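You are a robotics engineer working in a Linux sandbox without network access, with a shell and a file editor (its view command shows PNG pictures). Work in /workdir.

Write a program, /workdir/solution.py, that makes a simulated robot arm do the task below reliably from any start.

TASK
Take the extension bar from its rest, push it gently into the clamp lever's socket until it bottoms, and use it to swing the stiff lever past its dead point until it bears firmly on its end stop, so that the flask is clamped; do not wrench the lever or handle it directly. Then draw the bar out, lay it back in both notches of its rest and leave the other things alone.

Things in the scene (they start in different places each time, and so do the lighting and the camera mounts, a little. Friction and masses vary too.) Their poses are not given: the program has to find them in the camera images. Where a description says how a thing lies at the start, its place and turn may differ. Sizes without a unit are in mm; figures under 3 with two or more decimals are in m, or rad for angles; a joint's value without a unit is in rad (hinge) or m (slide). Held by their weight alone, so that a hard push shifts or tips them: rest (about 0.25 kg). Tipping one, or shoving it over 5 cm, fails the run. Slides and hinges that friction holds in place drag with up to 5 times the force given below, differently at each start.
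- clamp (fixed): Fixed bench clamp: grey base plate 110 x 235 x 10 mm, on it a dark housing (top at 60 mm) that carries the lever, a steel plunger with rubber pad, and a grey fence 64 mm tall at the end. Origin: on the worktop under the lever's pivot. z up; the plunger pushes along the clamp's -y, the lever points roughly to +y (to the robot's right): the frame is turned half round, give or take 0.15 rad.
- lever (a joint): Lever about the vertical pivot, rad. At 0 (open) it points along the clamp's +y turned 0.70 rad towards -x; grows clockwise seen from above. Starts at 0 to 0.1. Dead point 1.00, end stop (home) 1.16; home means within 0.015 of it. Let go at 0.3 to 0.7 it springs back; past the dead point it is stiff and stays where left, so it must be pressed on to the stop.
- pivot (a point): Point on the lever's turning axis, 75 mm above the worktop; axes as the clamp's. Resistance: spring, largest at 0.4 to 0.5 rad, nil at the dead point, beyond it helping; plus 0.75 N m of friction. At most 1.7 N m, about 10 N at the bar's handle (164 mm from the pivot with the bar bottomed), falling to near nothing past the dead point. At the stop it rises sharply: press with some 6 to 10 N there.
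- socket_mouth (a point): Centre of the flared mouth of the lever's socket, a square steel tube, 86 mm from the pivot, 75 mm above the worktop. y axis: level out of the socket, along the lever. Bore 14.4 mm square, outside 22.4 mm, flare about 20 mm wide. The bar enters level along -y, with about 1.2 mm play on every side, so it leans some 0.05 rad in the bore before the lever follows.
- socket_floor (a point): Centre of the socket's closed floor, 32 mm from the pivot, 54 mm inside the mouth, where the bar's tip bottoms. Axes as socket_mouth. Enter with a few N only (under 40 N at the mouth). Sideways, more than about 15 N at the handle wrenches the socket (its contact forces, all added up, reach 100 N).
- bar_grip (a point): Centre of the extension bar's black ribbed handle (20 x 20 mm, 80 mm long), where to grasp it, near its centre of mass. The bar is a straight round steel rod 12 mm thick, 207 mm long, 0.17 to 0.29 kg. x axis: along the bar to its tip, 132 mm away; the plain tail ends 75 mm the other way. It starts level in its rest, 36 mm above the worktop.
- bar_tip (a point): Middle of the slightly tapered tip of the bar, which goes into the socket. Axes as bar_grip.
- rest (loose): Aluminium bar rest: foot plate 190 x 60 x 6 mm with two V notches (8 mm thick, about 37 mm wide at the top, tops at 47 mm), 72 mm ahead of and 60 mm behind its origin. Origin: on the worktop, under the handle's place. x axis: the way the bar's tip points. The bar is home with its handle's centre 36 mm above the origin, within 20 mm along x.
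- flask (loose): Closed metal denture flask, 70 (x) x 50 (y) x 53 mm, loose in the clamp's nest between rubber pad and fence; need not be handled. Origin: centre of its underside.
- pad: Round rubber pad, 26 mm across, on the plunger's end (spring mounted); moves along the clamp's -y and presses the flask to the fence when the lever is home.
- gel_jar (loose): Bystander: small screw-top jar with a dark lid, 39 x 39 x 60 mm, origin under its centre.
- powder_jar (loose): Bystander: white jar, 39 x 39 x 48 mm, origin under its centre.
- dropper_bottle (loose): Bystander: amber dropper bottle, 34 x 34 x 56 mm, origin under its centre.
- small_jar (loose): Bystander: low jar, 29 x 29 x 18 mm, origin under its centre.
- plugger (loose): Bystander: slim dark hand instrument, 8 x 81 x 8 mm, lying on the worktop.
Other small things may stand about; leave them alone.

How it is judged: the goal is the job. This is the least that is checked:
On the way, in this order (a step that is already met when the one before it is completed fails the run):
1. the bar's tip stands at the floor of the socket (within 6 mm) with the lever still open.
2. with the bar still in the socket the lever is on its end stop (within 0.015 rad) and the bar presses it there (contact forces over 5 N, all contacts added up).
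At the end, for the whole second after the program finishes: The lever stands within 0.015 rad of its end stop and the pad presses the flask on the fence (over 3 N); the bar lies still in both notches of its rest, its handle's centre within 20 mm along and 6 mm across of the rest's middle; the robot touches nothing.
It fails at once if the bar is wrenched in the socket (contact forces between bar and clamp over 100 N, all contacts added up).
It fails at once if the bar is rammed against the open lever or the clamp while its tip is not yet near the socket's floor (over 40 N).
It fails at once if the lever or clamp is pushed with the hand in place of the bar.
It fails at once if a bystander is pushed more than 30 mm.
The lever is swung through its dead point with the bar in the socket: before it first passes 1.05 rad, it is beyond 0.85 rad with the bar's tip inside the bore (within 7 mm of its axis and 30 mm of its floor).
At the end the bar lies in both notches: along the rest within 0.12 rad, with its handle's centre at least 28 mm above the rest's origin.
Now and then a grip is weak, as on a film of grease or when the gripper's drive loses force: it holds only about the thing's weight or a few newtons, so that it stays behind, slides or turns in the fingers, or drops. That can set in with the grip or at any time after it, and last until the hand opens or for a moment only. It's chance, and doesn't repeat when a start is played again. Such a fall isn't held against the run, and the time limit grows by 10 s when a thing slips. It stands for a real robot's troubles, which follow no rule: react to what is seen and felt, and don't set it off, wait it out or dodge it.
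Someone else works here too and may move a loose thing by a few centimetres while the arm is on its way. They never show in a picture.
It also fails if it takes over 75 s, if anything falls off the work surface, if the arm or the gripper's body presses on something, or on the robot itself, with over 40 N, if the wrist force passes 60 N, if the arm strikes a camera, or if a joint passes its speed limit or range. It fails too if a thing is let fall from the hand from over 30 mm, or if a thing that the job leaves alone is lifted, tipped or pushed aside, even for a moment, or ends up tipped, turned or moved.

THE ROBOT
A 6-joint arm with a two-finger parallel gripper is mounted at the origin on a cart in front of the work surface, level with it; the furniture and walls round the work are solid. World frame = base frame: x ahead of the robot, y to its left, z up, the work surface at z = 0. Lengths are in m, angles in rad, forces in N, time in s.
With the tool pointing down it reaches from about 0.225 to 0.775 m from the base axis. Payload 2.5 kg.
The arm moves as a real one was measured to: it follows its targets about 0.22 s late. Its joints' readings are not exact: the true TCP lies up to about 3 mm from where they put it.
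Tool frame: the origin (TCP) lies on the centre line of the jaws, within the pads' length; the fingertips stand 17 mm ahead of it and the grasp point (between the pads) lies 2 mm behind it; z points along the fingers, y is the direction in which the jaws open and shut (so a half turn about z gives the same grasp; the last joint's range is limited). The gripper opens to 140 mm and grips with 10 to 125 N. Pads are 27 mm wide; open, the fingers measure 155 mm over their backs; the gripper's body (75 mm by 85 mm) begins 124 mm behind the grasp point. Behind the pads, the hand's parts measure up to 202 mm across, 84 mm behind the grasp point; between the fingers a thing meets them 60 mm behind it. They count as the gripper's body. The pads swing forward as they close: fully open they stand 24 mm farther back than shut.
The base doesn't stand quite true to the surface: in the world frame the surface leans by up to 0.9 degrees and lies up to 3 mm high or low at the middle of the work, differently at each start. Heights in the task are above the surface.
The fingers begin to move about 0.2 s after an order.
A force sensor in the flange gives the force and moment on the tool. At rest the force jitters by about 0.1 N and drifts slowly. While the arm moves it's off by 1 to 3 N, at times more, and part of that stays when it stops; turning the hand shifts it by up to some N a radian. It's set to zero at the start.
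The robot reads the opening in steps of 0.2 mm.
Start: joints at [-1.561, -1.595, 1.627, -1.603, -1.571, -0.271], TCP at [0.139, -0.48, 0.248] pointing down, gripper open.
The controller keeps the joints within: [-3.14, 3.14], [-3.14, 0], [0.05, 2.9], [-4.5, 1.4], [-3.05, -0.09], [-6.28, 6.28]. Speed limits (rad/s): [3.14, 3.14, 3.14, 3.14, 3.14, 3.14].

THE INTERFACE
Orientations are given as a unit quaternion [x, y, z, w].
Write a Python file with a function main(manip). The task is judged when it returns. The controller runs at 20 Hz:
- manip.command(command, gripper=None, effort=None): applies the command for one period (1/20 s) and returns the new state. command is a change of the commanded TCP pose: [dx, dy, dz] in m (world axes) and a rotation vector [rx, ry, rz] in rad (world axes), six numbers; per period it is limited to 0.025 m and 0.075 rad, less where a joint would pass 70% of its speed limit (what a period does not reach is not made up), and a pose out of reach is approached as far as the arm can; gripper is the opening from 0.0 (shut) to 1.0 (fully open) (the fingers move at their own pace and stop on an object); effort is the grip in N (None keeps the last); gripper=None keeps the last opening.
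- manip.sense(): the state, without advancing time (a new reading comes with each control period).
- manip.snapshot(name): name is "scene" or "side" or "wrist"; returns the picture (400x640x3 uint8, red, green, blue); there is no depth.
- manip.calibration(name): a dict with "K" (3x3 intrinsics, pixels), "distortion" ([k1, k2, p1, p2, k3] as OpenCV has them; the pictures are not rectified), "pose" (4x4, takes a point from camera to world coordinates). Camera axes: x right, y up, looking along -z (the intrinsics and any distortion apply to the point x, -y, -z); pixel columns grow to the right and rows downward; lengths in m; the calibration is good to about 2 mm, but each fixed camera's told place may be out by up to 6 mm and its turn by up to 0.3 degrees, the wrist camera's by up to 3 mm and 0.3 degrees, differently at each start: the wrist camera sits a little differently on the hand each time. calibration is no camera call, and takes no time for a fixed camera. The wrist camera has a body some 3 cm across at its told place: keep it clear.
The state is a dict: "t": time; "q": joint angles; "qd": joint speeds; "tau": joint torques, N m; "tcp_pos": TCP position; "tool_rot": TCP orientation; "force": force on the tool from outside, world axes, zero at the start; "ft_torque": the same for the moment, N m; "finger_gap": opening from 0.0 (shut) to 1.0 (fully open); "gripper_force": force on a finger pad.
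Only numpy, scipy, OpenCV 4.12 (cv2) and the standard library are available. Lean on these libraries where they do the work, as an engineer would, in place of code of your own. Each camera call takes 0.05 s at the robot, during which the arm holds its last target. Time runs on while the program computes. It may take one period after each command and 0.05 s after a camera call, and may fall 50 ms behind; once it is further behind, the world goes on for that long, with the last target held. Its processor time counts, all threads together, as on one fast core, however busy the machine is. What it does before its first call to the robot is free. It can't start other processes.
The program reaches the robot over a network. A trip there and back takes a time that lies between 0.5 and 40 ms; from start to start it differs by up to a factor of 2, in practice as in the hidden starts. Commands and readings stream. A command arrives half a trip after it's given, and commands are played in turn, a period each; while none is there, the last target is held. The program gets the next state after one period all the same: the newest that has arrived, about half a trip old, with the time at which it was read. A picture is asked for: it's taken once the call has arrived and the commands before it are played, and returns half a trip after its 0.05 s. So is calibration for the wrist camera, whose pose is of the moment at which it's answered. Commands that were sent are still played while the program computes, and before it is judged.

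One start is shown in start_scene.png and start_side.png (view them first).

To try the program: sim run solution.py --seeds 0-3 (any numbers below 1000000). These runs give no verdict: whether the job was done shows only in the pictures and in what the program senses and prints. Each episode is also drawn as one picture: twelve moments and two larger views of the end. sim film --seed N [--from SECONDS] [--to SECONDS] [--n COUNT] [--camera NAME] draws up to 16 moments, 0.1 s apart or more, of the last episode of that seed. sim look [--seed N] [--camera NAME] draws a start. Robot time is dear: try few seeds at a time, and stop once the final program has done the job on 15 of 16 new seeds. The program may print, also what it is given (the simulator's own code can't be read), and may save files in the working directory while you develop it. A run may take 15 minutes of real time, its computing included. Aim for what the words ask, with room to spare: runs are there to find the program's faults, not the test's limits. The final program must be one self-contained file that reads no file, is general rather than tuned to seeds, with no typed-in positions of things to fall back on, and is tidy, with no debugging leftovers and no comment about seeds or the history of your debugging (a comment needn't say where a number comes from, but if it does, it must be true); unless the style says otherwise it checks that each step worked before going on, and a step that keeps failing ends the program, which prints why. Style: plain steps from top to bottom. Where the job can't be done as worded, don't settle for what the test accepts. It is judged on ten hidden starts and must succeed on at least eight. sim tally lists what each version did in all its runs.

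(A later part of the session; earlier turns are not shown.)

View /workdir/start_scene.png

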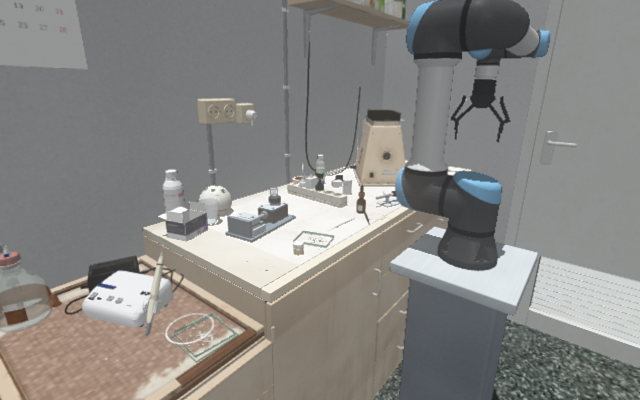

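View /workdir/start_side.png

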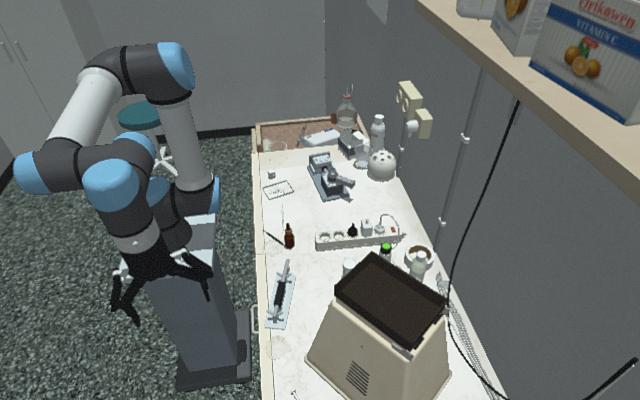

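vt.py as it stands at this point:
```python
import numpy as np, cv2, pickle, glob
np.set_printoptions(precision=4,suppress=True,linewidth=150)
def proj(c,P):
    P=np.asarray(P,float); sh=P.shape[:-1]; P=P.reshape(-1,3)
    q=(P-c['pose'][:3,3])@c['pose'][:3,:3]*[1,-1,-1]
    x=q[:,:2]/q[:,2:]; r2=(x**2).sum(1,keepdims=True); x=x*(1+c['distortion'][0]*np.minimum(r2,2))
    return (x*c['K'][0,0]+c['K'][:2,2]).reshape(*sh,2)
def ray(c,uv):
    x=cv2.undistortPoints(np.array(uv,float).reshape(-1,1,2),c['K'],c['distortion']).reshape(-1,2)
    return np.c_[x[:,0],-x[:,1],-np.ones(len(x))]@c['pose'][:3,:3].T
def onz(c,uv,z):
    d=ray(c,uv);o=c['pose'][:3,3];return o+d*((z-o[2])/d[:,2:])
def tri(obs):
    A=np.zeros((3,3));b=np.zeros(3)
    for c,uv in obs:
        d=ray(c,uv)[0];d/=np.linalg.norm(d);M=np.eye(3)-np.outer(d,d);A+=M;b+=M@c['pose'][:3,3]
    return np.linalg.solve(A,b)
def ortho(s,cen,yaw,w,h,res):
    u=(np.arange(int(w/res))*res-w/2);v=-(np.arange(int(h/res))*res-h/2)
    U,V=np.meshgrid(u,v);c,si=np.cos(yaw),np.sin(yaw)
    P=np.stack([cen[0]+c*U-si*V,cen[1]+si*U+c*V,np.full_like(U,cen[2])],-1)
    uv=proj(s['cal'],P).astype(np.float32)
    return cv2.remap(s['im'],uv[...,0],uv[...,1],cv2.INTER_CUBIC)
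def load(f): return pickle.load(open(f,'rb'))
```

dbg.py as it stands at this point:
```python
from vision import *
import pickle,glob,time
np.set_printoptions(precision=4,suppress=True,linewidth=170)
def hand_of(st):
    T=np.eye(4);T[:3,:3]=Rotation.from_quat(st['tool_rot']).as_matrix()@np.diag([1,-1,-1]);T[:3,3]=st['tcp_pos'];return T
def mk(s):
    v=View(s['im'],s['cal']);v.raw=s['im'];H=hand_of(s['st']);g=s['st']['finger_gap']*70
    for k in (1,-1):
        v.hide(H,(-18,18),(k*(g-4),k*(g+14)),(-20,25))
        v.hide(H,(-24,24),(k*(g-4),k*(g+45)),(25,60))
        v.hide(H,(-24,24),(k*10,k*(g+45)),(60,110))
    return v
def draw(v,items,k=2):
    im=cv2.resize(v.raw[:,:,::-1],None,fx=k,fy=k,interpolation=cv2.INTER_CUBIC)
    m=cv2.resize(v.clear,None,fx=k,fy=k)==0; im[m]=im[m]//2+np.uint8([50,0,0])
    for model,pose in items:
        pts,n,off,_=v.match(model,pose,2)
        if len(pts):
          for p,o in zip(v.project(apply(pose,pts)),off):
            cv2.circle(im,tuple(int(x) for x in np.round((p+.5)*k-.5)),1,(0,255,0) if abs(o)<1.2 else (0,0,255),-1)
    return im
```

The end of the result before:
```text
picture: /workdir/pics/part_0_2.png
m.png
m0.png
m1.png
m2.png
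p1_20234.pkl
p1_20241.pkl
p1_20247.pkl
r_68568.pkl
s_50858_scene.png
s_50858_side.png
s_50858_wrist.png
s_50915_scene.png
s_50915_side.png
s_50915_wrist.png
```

```bash
cd /workdir; cat > e2.py <<'E'
def main(m):
    a=Arm(m); a.step(a.target,0.055)
    a.move(frame(.40,-.15,.28,0.2),settle=False)
    for x,y,z in ((.53,-.20,.15),(.61,-.20,.15),(.69,-.20,.16),(.62,-.12,.13)):
        a.move(frame(x,y,z,np.pi/2)); a.look()
    a.move(frame(.50,-.115,.14,0)); a.look()
    a.move(frame(.54,-.05,.14,0)); a.look()
    a.move(frame(.54,-.18,.14,0)); a.look()
    for n in ('scene','side'): m.snapshot(n); m.calibration(n)
E
cat vision.py robot.py e2.py rec.py > x2.py; sim run x2.py --seeds 2;python3 -c "
import cv2,numpy as np,pickle
S=pickle.load(open('d/r_3546.pkl','rb'))['shots']
ims=[s['im'][:,:,::-1] for s in S]
cv2.imwrite('d/m.png',np.vstack([np.hstack(ims[i:i+3]) for i in (0,3,6)]))"
```

View /workdir/d/m.png

View /workdir/pics/part_0_2.png

```text
seed 2: ran (14.01 s)
  peaks (forces smoothed over 0.04 s; joint_speed as a share of its limit): {'wrist_N': 1.36, 'joint_speed': 0.37}
  printed:
    TAG 3546
seed 2 drawn, picture: /workdir/pics/film_9_2.png
1 run
```

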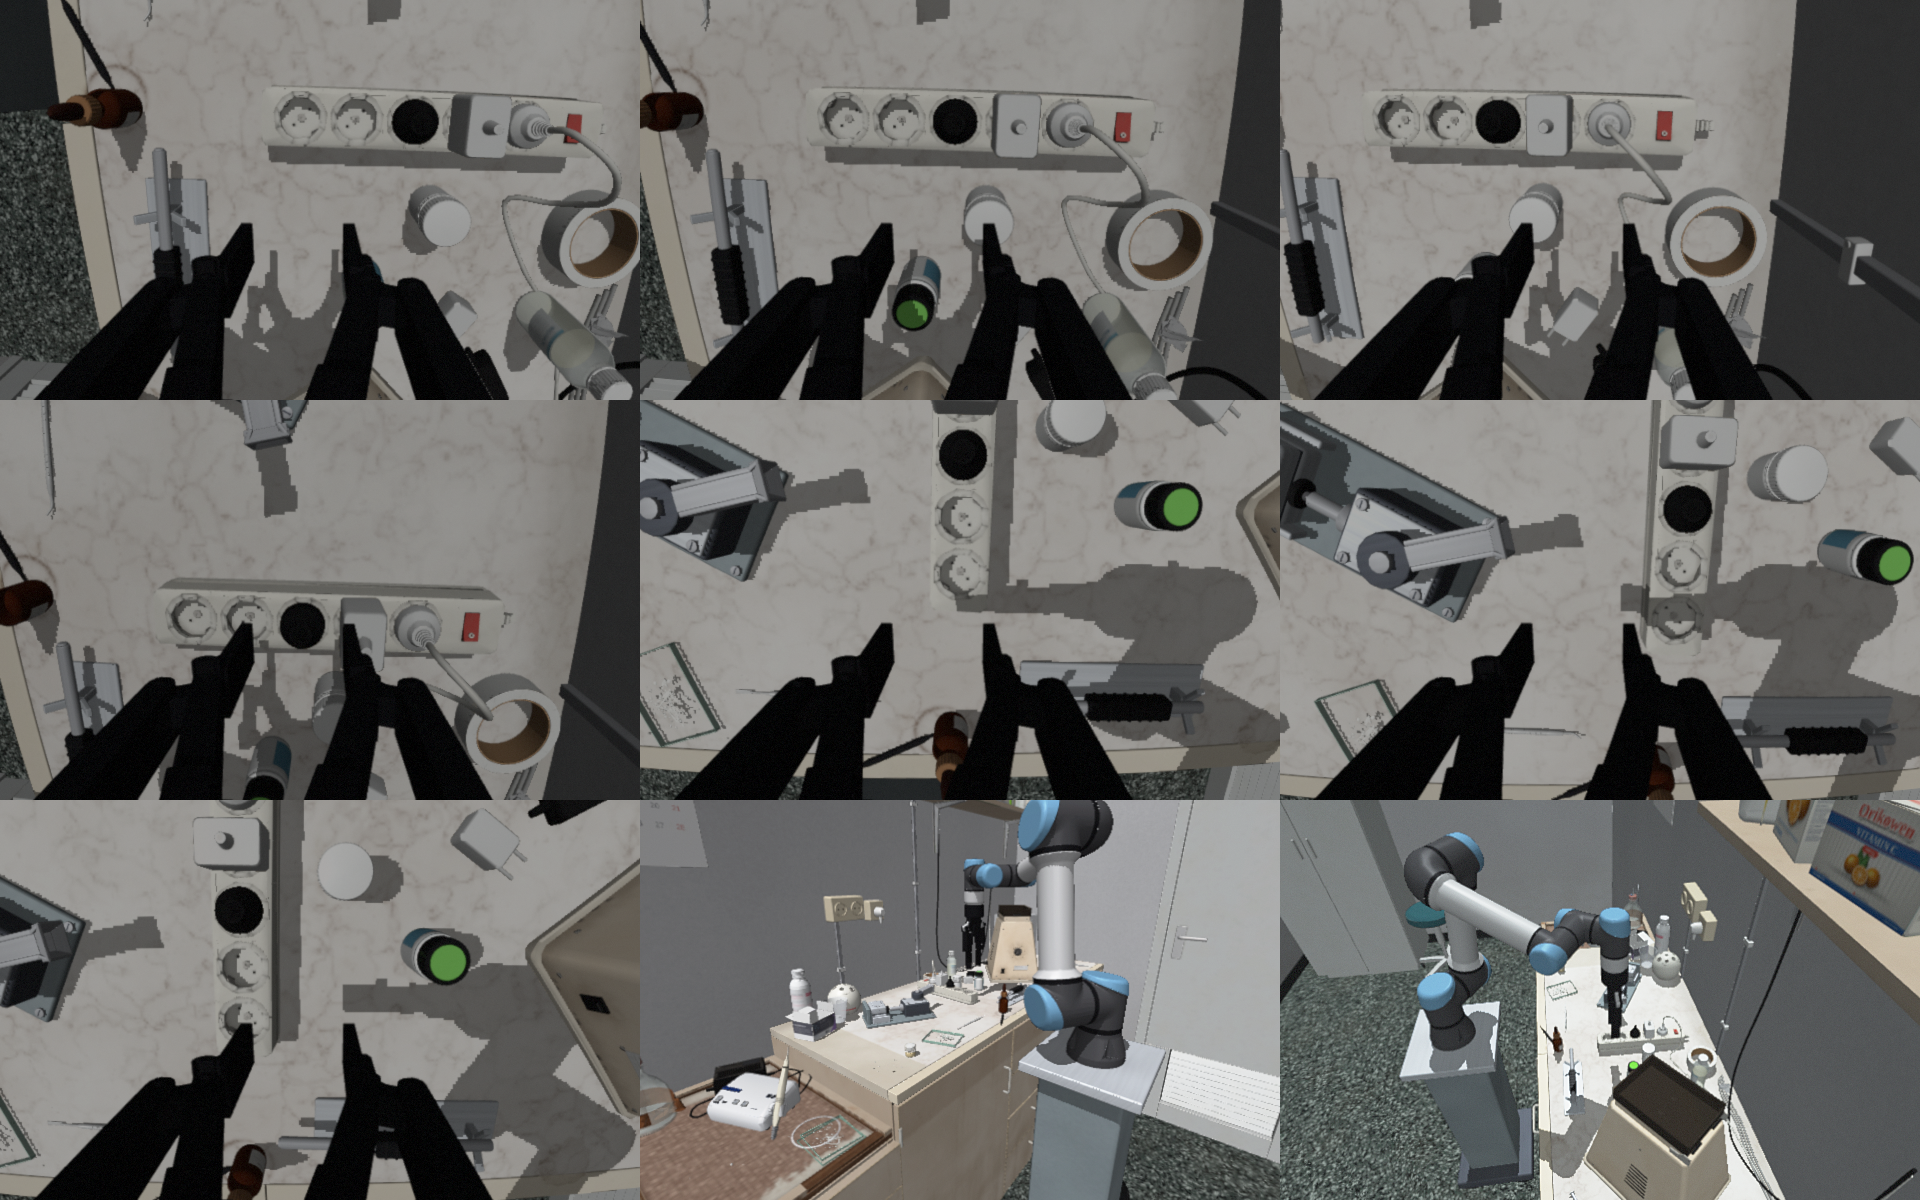

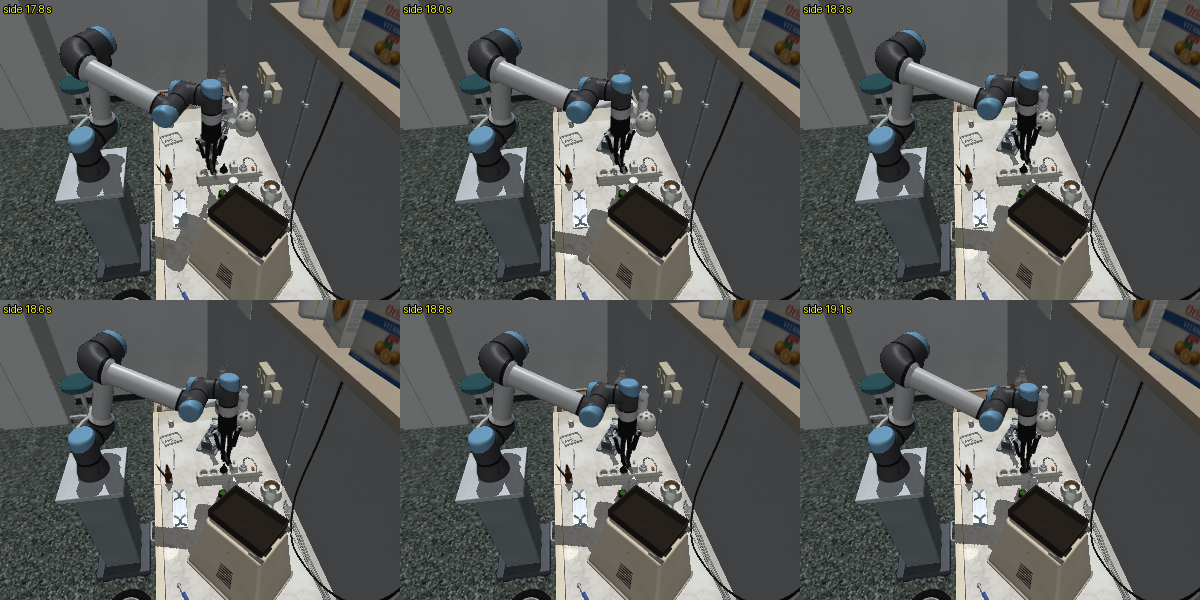

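```bash
cd /workdir; python3 -c "
from vt import *
S=load('d/r_3546.pkl')['shots']
def T(*o): return tri([(S[i]['cal'],(u-640*(i%3),v-400*(i//3))) for i,u,v in o])
print('nub',T((0,492,128),(1,1019,127),(2,1546,127),(5,1710,438),(6,226,840)))
print('adapt corner',T((0,508,97),(1,1040,97),(2,1567,96)))
print('black',T((0,415,121),(1,955,121),(2,1498,121),(4,963,454),(5,1687,509),(6,239,909)))
print('switch',T((0,574,128),(1,1122,127),(2,1664,126)))
print('cableplug',T((0,548,130),(1,1082,128),(2,1608,129)))
print('gel',T((1,913,313),(4,1182,507),(5,1895,564),(6,448,963)))
print('powder',T((0,446,223),(5,1800,474),(6,345,871)))
print('dropper',T((0,50,111),(6,238,1200)))
def cr(s,x,y,w,h,k): return cv2.resize((255*(s['im'][y:y+h,x:x+w,::-1]/255)**.45).astype(np.uint8),None,fx=k,fy=k,interpolation=cv2.INTER_CUBIC)
cv2.imwrite('d/m.png',np.vstack([np.hstack([cr(S[0],370,80,200,100,4.5),cr(S[2],180,80,200,100,4.5)]),np.hstack([cr(S[7],280,150,100,50,9),cr(S[8],320,210,100,50,9)])]))
for i in (7,8):
  print(proj(S[i]['cal'],[[.614,-.119,z] for z in (.04,.06,.07,.08)]))
"
```

View /workdir/d/m.png

```text
nub [ 0.6639 -0.1352  0.0912]
adapt corner [ 0.6805 -0.1141  0.0801]
black [ 0.6183 -0.1324  0.0486]
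switch [ 0.7573 -0.1374  0.0459]
cableplug [ 0.7104 -0.1366  0.086 ]
gel [ 0.5811 -0.2867  0.0785]
powder [ 0.6439 -0.2115  0.0667]
dropper [ 0.3291 -0.1167  0.0459]
[[308.8421 185.1776]
 [308.7657 180.4208]
 [308.7273 178.0257]
 [308.6886 175.6193]]
[[351.9946 233.947 ]
 [352.2491 229.7267]
 [352.3784 227.5834]
 [352.509  225.4174]]
```

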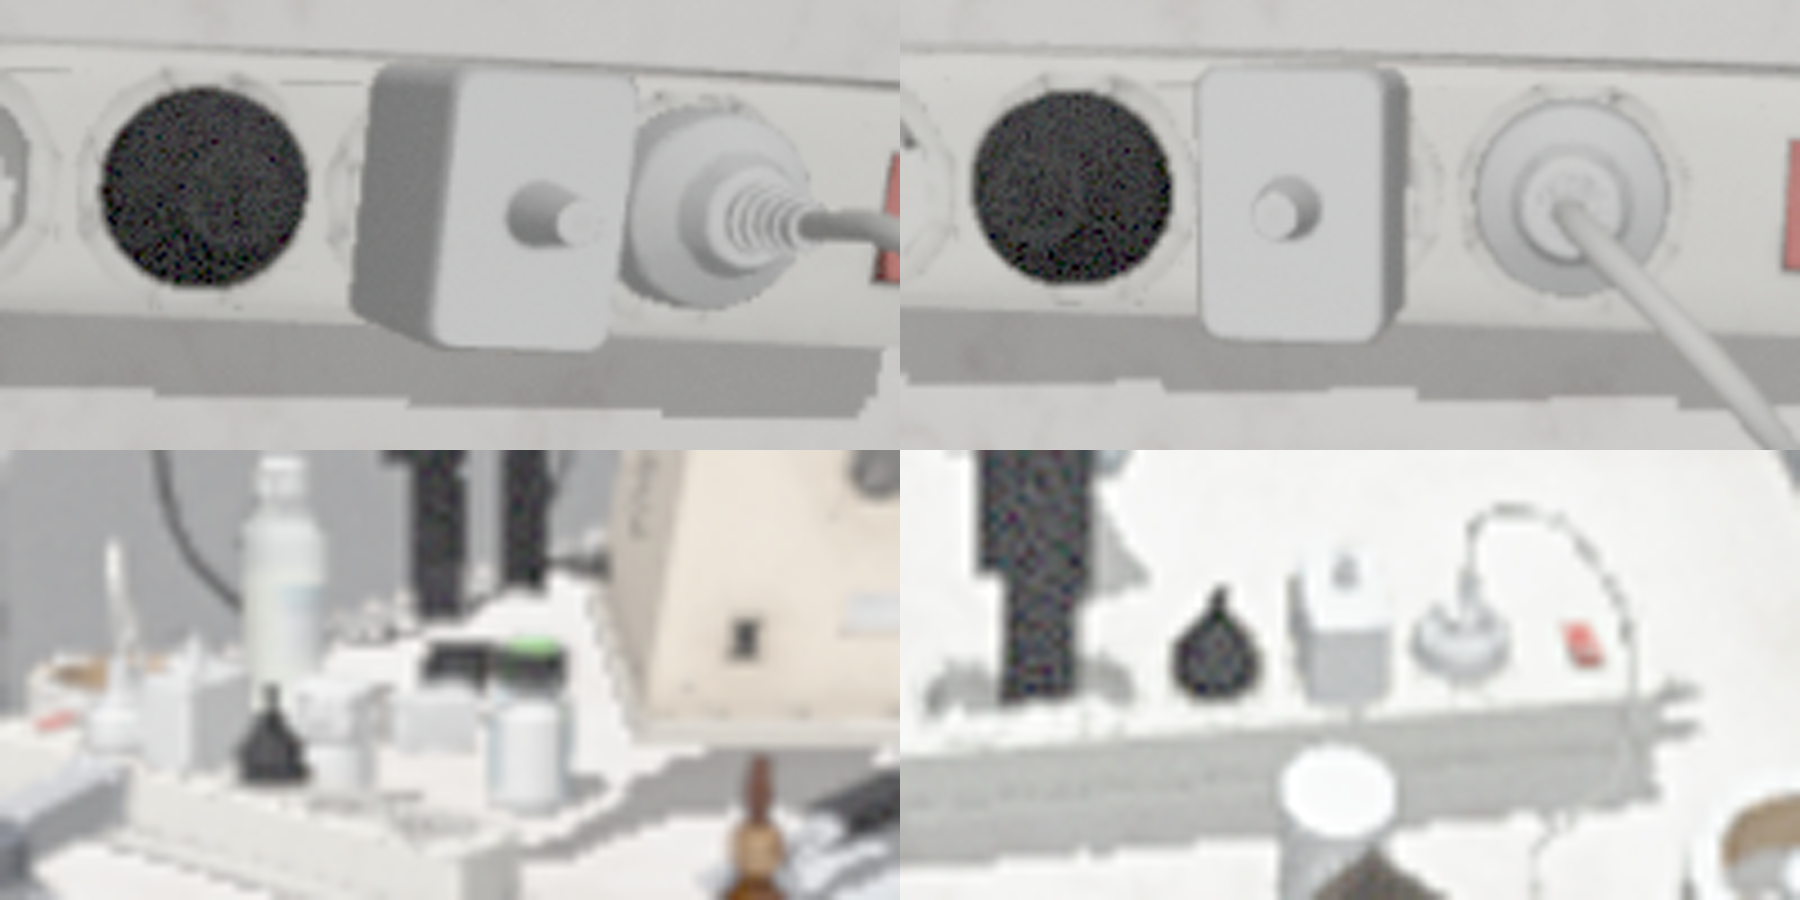

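```bash
cd /workdir; cat > e2.py <<'E'
def main(m):
    a=Arm(m); a.step(a.target,0.0)
    a.move(frame(.40,-.15,.28,0.2),settle=False)
    for x,y in ((.618,-.132),(.590,-.131),(.618,-.100),(.664,-.135),(.664,-.105),(.710,-.137),(.581,-.287)):
        a.move(frame(x,y,.122,np.pi/2)); f=a.state['force'].copy(); z=.122
        while z>.055 and np.linalg.norm(a.state['force']-f)<4:
            z-=.0006; a.step(frame(x,y,z,np.pi/2))
        D(x,y,'tips at',a.hand[2,3]-.017,a.state['force']-f)
        a.move(frame(x,y,.125,np.pi/2),settle=False)
E
cat vision.py robot.py e2.py rec.py > x2.py; sim run x2.py --seeds 2; for s in $(seq 7 30); do sim look --seed $s --camera side >/dev/null; done; python3 -c "
import cv2,numpy as np
ims=[cv2.putText(cv2.resize(cv2.imread(f'pics/look_{i}.png')[120:360,240:440],None,fx=1.6,fy=1.6,interpolation=cv2.INTER_CUBIC),str(i),(5,20),0,.7,(0,0,255),2) for i in range(7,31)]
cv2.imwrite('d/m.png',np.vstack([np.hstack(ims[i:i+6]) for i in (0,6,12,18)]))"
```

View /workdir/d/m.png

```text
seed 2: stopped at 28.81 s: the force at the wrist passed 60 N (28.81 s)
  peaks (forces smoothed over 0.04 s; joint_speed as a share of its limit): {'wrist_N': 60.59, 'joint_speed': 0.33}
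  printed:
    TAG 3546
    [6.75] 0.618 -0.132 tips at 0.0726 [-4.6894  2.3932 12.4327]
    [13.80] 0.59 -0.131 tips at 0.0418 [-2.7062  1.1655 10.0499]
    [20.60] 0.618 -0.1 tips at 0.0454 [0.0139 3.2848 2.715 ]
    [24.20] 0.664 -0.135 tips at 0.0855 [-2.2252  0.5231  8.7104]
    [27.45] 0.664 -0.105 tips at 0.0856 [-3.1663  1.71    8.2021]
seed 2 drawn, picture: /workdir/pics/film_10_2.png
1 run
```

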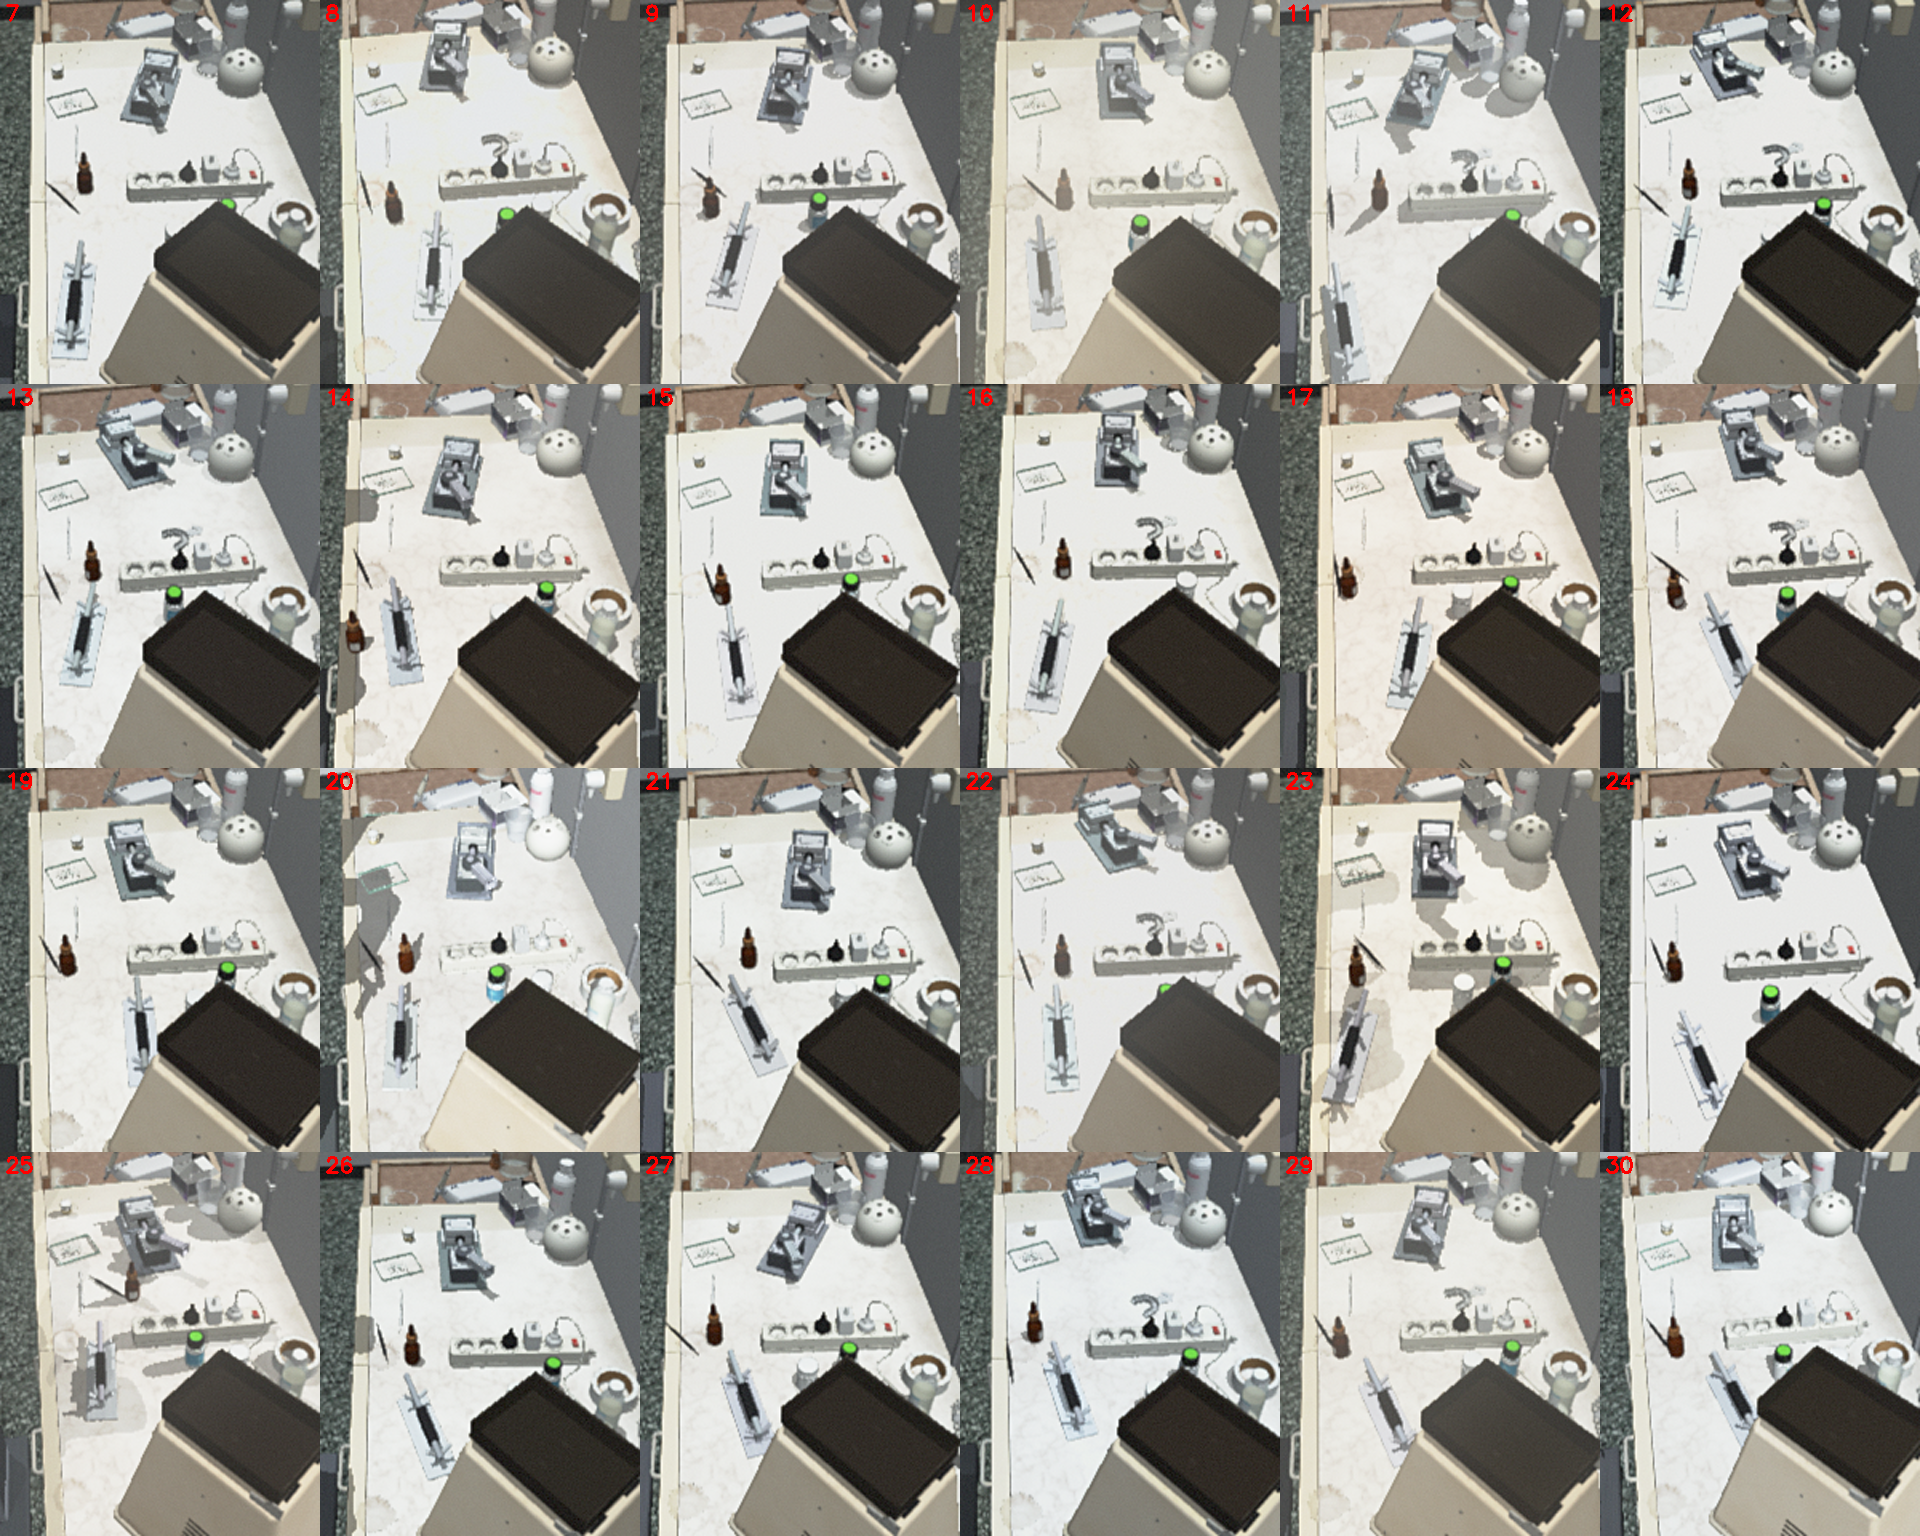

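```bash
cd /workdir; cat > e2.py <<'E'
def main(m):
    a=Arm(m); a.step(a.target,0.0)
    for n in ('scene','side'): m.snapshot(n); m.calibration(n)
    a.move(frame(.30,-.40,.33,0.0));a.look()
    a.move(frame(.38,-.30,.36,0.0));a.look()
    a.move(frame(.42,-.50,.40,0.0));a.look()
    a.move(frame(.33,-.20,.20,np.pi/2));a.look()
    a.move(frame(.43,-.20,.20,np.pi/2));a.look()
    for x,y in ((.581,-.287),(.644,-.2115)):
        a.move(frame(x,y,.15,np.pi/2));a.move(frame(x,y,.10,np.pi/2)); f=a.state['force'].copy(); z=.10
        while z>.06 and np.linalg.norm(a.state['force']-f)<4:
            z-=.0005; a.step(frame(x,y,z,np.pi/2))
        D(x,y,'tips at',a.hand[2,3]-.017,a.state['force']-f)
        a.move(frame(x,y,.15,np.pi/2),settle=False)
E
cat vision.py robot.py e2.py rec.py > x2.py; sim run x2.py --seeds 2;python3 -c "
import cv2,numpy as np,pickle
S=pickle.load(open('d/r_3546.pkl','rb'))['shots']
ims=[s['im'][:,:,::-1] for s in S];ims+=ims
cv2.imwrite('d/m.png',np.vstack([np.hstack(ims[i:i+3]) for i in (0,3,6)]))"
```

View /workdir/d/m.png

```text
seed 2: ran (22.74 s)
  peaks (forces smoothed over 0.04 s; joint_speed as a share of its limit): {'wrist_N': 14.79, 'joint_speed': 0.41}
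  printed:
    TAG 3546
    [14.04] 0.581 -0.287 tips at 0.0584 [-1.0557  1.1653  7.2387]
    [20.74] 0.644 -0.2115 tips at 0.0474 [-1.0622  0.8057  6.5122]
seed 2 drawn, picture: /workdir/pics/film_11_2.png
1 run
```

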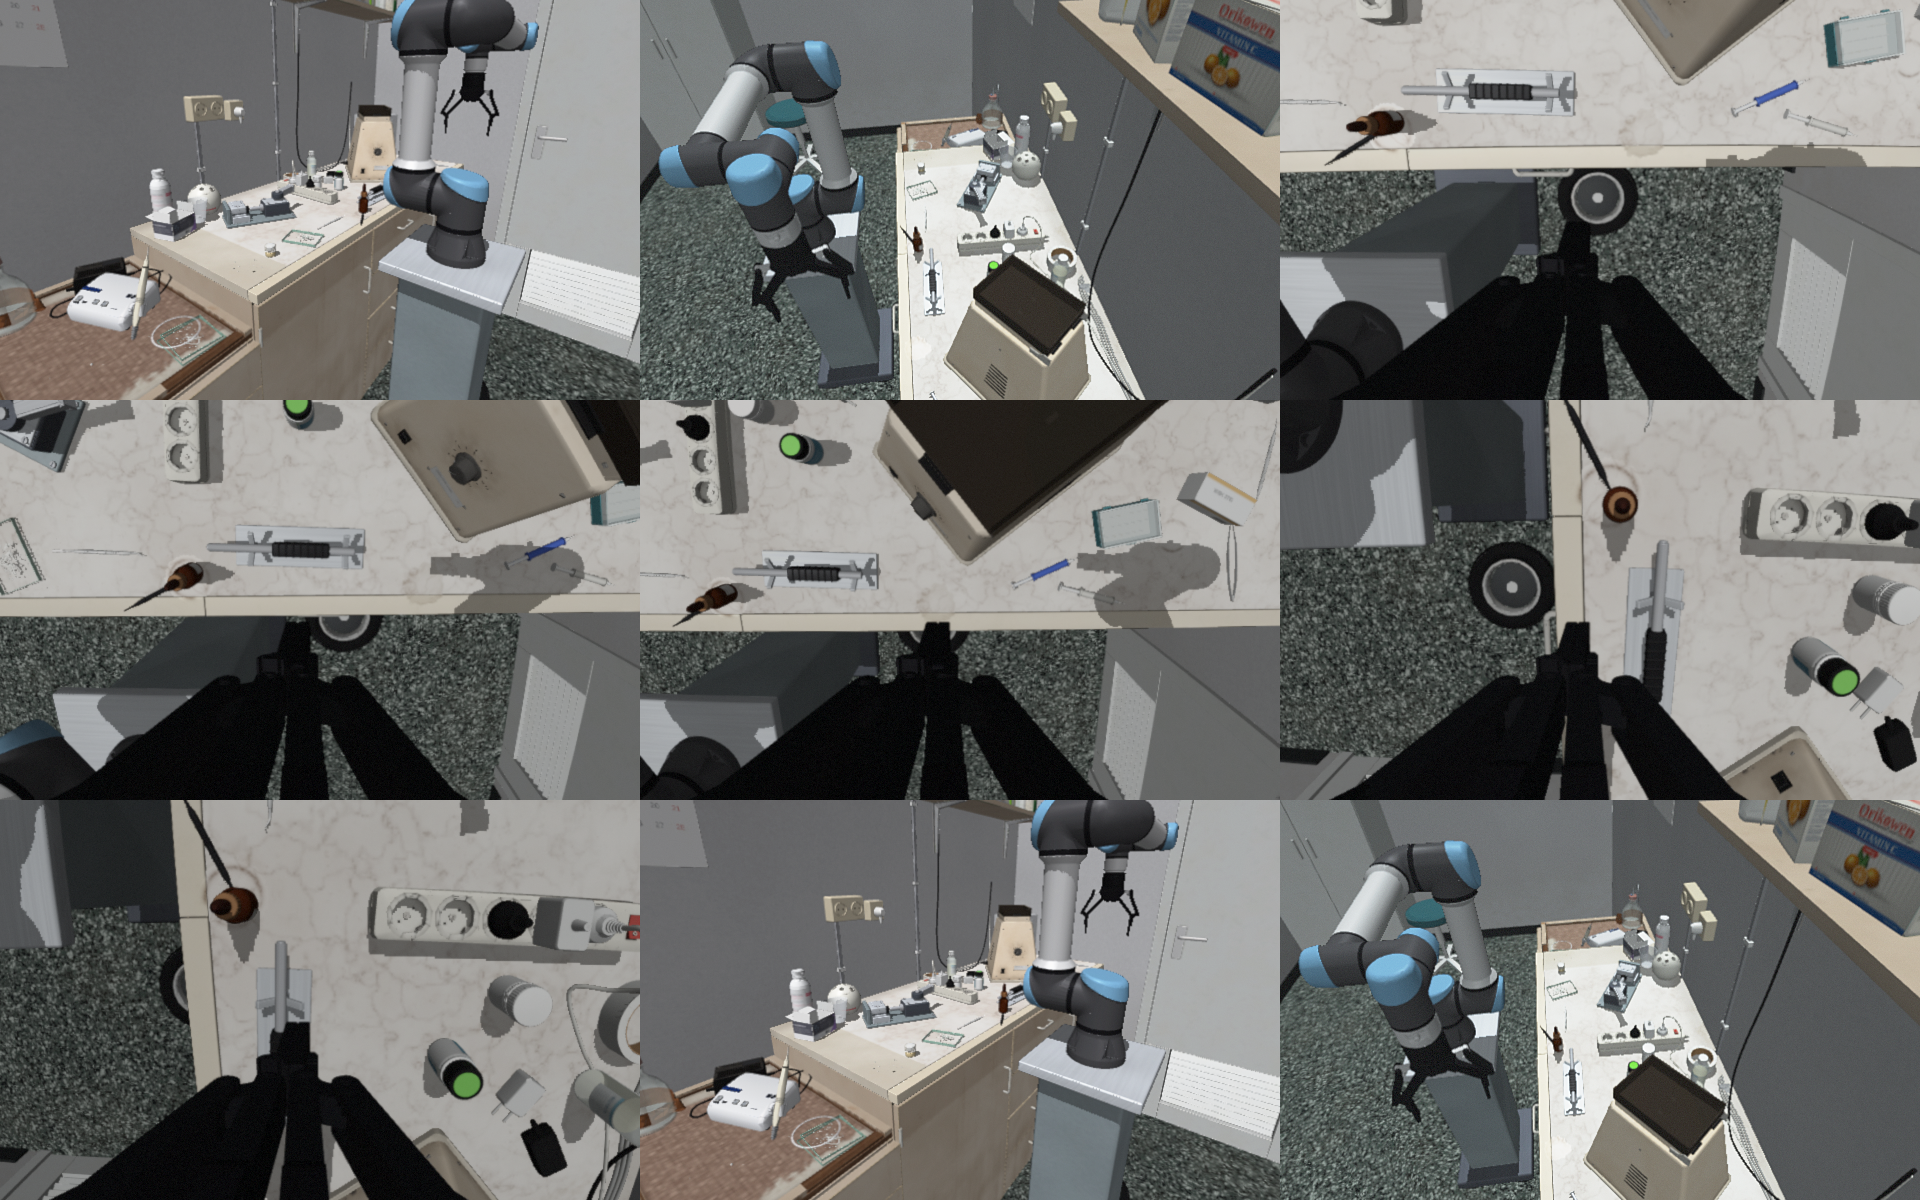

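```bash
cd /workdir; python3 -c "
from vt import *
S=load('d/r_3546.pkl')['shots']
def T(*o): return tri([(S[i]['cal'],(u-640*(i%3),v-400*(i//3))) for i,u,v in o])
print('base near',onz(S[3]['cal'],[(462,142),(372,12)],0.01))
print('top near',T((1,973,288),(4,988,537)),'top far',T((1,1010,255),(0,360,107)))
"
cat > t2.py <<'E'
from dbg import *
R=pickle.load(open('d/r_68568.pkl','rb'));S=R['shots'];V=[mk(s) for s in S]
print([round(s['st']['t'],1) for s in S])
c,sc=find(V[0],housing_edges,(.55,.15,0),.18,np.pi+np.arange(-.8,.8,.06))
c,sc=fit(V[1:3],housing_edges,c,(.005,.005,.01,.05,0,0))
l,sc=fit(V[1:3],lever_edges,c@frame(yaw=np.pi/2+.66),(.002,.002,.003,.05,0,0))
cv2.imwrite('d/m.png',np.vstack([np.hstack([draw(V[1],[(housing_edges,c),(lever_edges,l)],4)[:900,1300:1900],draw(V[2],[(housing_edges,c),(lever_edges,l)],4)[:900,700:1300],draw(V[10],[],4)[:900,900:1500]]),np.hstack([draw(V[9],[],4)[:900,900:1500],draw(V[11],[],4)[:900,900:1500],draw(V[15],[],4)[:900,900:1500]])]))
E
python3 t2.py
```

View /workdir/d/m.png

```text
base near [[ 0.4046 -0.5216  0.01  ]
 [ 0.5824 -0.384   0.01  ]]
top near [ 0.4795 -0.5353  0.3306] top far [ 0.5814 -0.4492  0.3201]
[3.8, 5.5, 6.8, 9.5, 11.2, 12.3, 15.2, 15.2, 16.9, 20.7, 28.8, 41.7, 47.0, 49.5, 52.7, 53.8, 57.3]
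```

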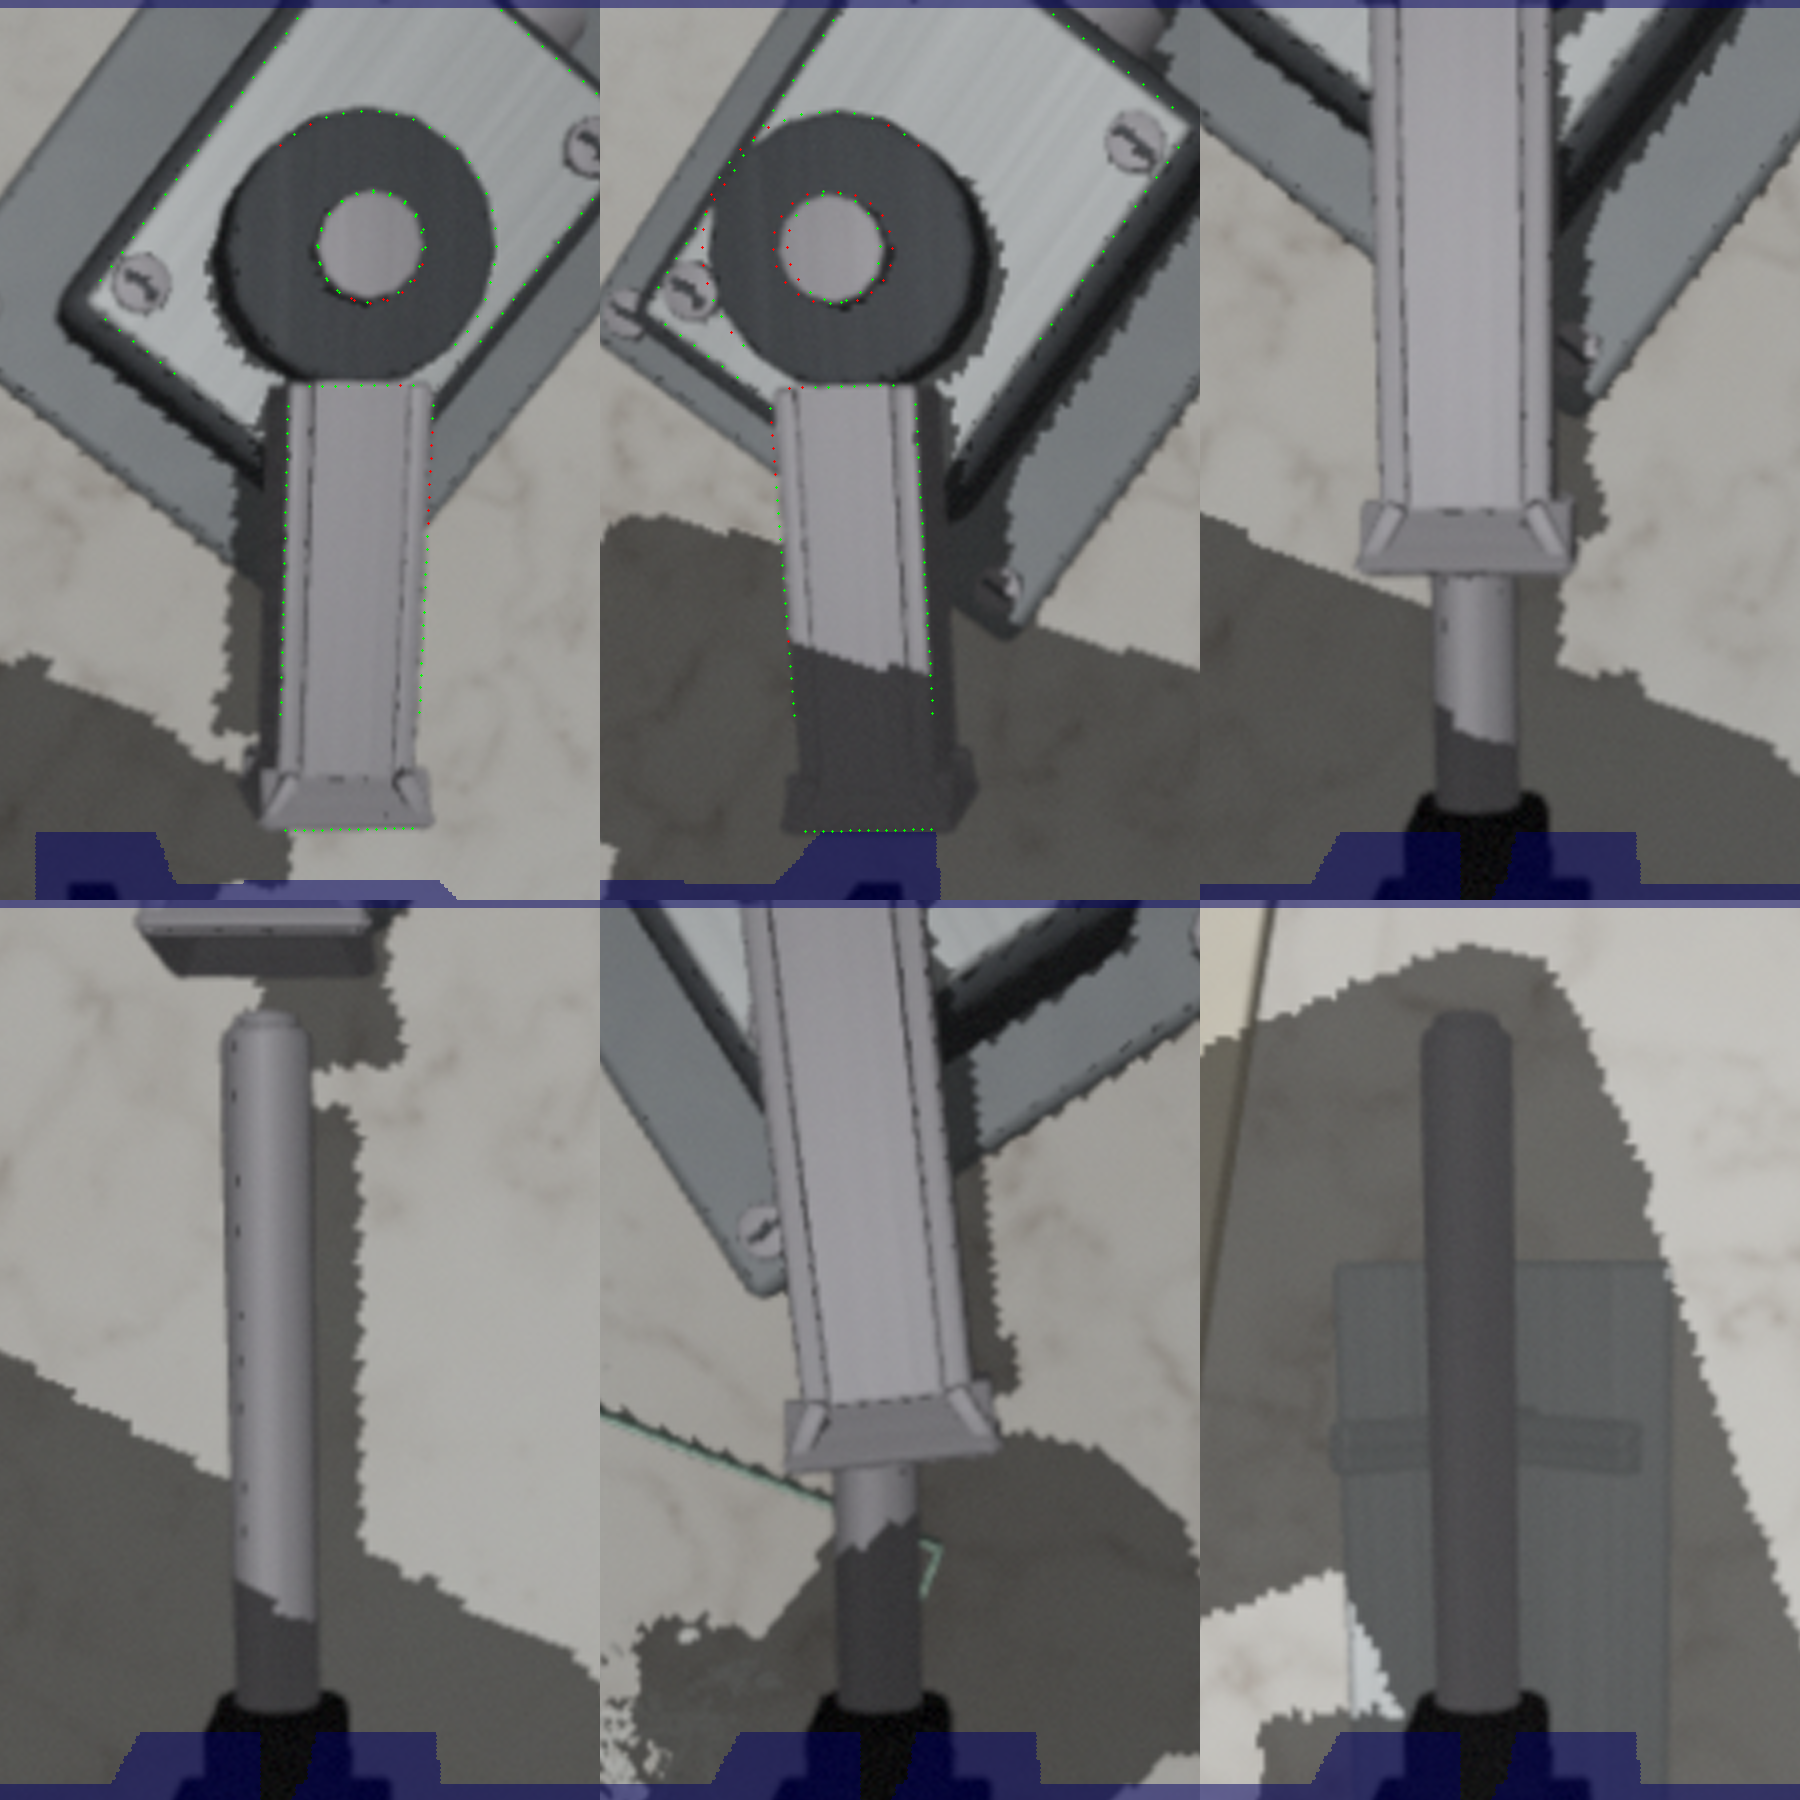

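```bash
cd /workdir; cat > e2.py <<'E'
def main(m):
    a=Arm(m); a.step(a.target,0.045)
    a.move(frame(.38,-.30,.28,0.0)); a.look()
    a.move(frame(.53,.10,.28,np.pi/2))
    c,sc=find(a.look(),housing_edges,(.55,.15,0),.16,np.pi+np.arange(-.8,.8,.06))
    l=c@frame(yaw=np.pi/2+.65)
    D('clamp',coords(c)[:4],sc,'tail',apply(l,[.298,0,0])[:2],apply(l,[.239,0,0])[:2],'out',apply(c@frame(yaw=np.pi/2+.7-1.2),[.298,0,0])[:2])
    V=[]
    for y in (-.055,.055):
        a.move(l@frame(.035+.082,y-.017,.125,np.pi));V.append(a.look())
E
cat vision.py robot.py e2.py rec.py > x2.py; rm d/r_3546.pkl; sim run x2.py --seeds 7-20 | grep -E "clamp|stopped|TAG"
```

```text
    TAG 78565
    [4.35] clamp [0.5676 0.1396 0.0014 2.8067] 1.0 tail [ 0.66   -0.1437] [ 0.6417 -0.0877] out [ 0.3467 -0.0605]
    TAG 17090
    [4.38] clamp [ 0.5483  0.243  -0.002   2.9068] 1.0 tail [ 0.6685 -0.0297] [0.6447 0.0243] out [0.3485 0.0219]
    TAG 12056
    [4.40] clamp [ 0.5778  0.151  -0.0055  2.8764] 1.0 tail [ 0.6897 -0.1252] [ 0.6675 -0.0705] out [ 0.3714 -0.0639]
    TAG 7885
    [4.38] clamp [ 0.5964  0.1632 -0.0017  3.0973] 1.0 tail [ 0.7661 -0.0817] [ 0.7325 -0.0332] out [ 0.4421 -0.0917]
    TAG 83075
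    [4.38] clamp [ 0.5396  0.1713 -0.0073  2.7743] 1.0 tail [ 0.6227 -0.1149] [ 0.6063 -0.0582] out [ 0.3124 -0.0215]
    TAG 96636
    [4.34] clamp [ 0.5598  0.2636 -0.0001 -2.891 ] 0.96 tail [0.7934 0.0784] [0.7471 0.1151] out [ 0.4863 -0.0252]
    TAG 18981
    [4.33] clamp [ 0.5939  0.2451 -0.0011 -2.8704] 1.0 tail [0.8312 0.0648] [0.7842 0.1005] out [ 0.5263 -0.0452]
    TAG 9588
    [4.35] clamp [ 0.5325  0.1002 -0.0035  2.8776] 1.0 tail [ 0.6447 -0.1758] [ 0.6225 -0.1212] out [ 0.3264 -0.115 ]
    TAG 13380
    [4.42] clamp [ 0.5723  0.1211 -0.0019  2.9576] 1.0 tail [ 0.7062 -0.1452] [ 0.6797 -0.0924] out [ 0.384  -0.1099]
    TAG 19393
    [4.38] clamp [ 0.5801  0.1869 -0.0018  3.0312] 1.0 tail [ 0.7332 -0.0687] [ 0.7029 -0.0181] out [ 0.4093 -0.0573]
    TAG 90265
    [4.34] clamp [ 0.5914  0.1028  0.0021 -3.0001] 1.0 tail [ 0.8034 -0.1067] [ 0.7614 -0.0652] out [ 0.4868 -0.1763]
    TAG 76076
    [4.41] clamp [ 0.6013  0.2372  0.0008 -3.0833] 1.0 tail [0.7952 0.0109] [0.7568 0.0557] out [ 0.4739 -0.0322]
    TAG 82956
    [4.37] clamp [ 0.5511  0.1273 -0.001  -3.0656] 1.0 tail [ 0.7489 -0.0955] [ 0.7097 -0.0514] out [ 0.4285 -0.1443]
    TAG 92893
    [4.38] clamp [ 0.5995  0.1216 -0.0017  2.9156] 1.0 tail [ 0.7221 -0.15  ] [ 0.6978 -0.0962] out [ 0.4017 -0.1012]
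```

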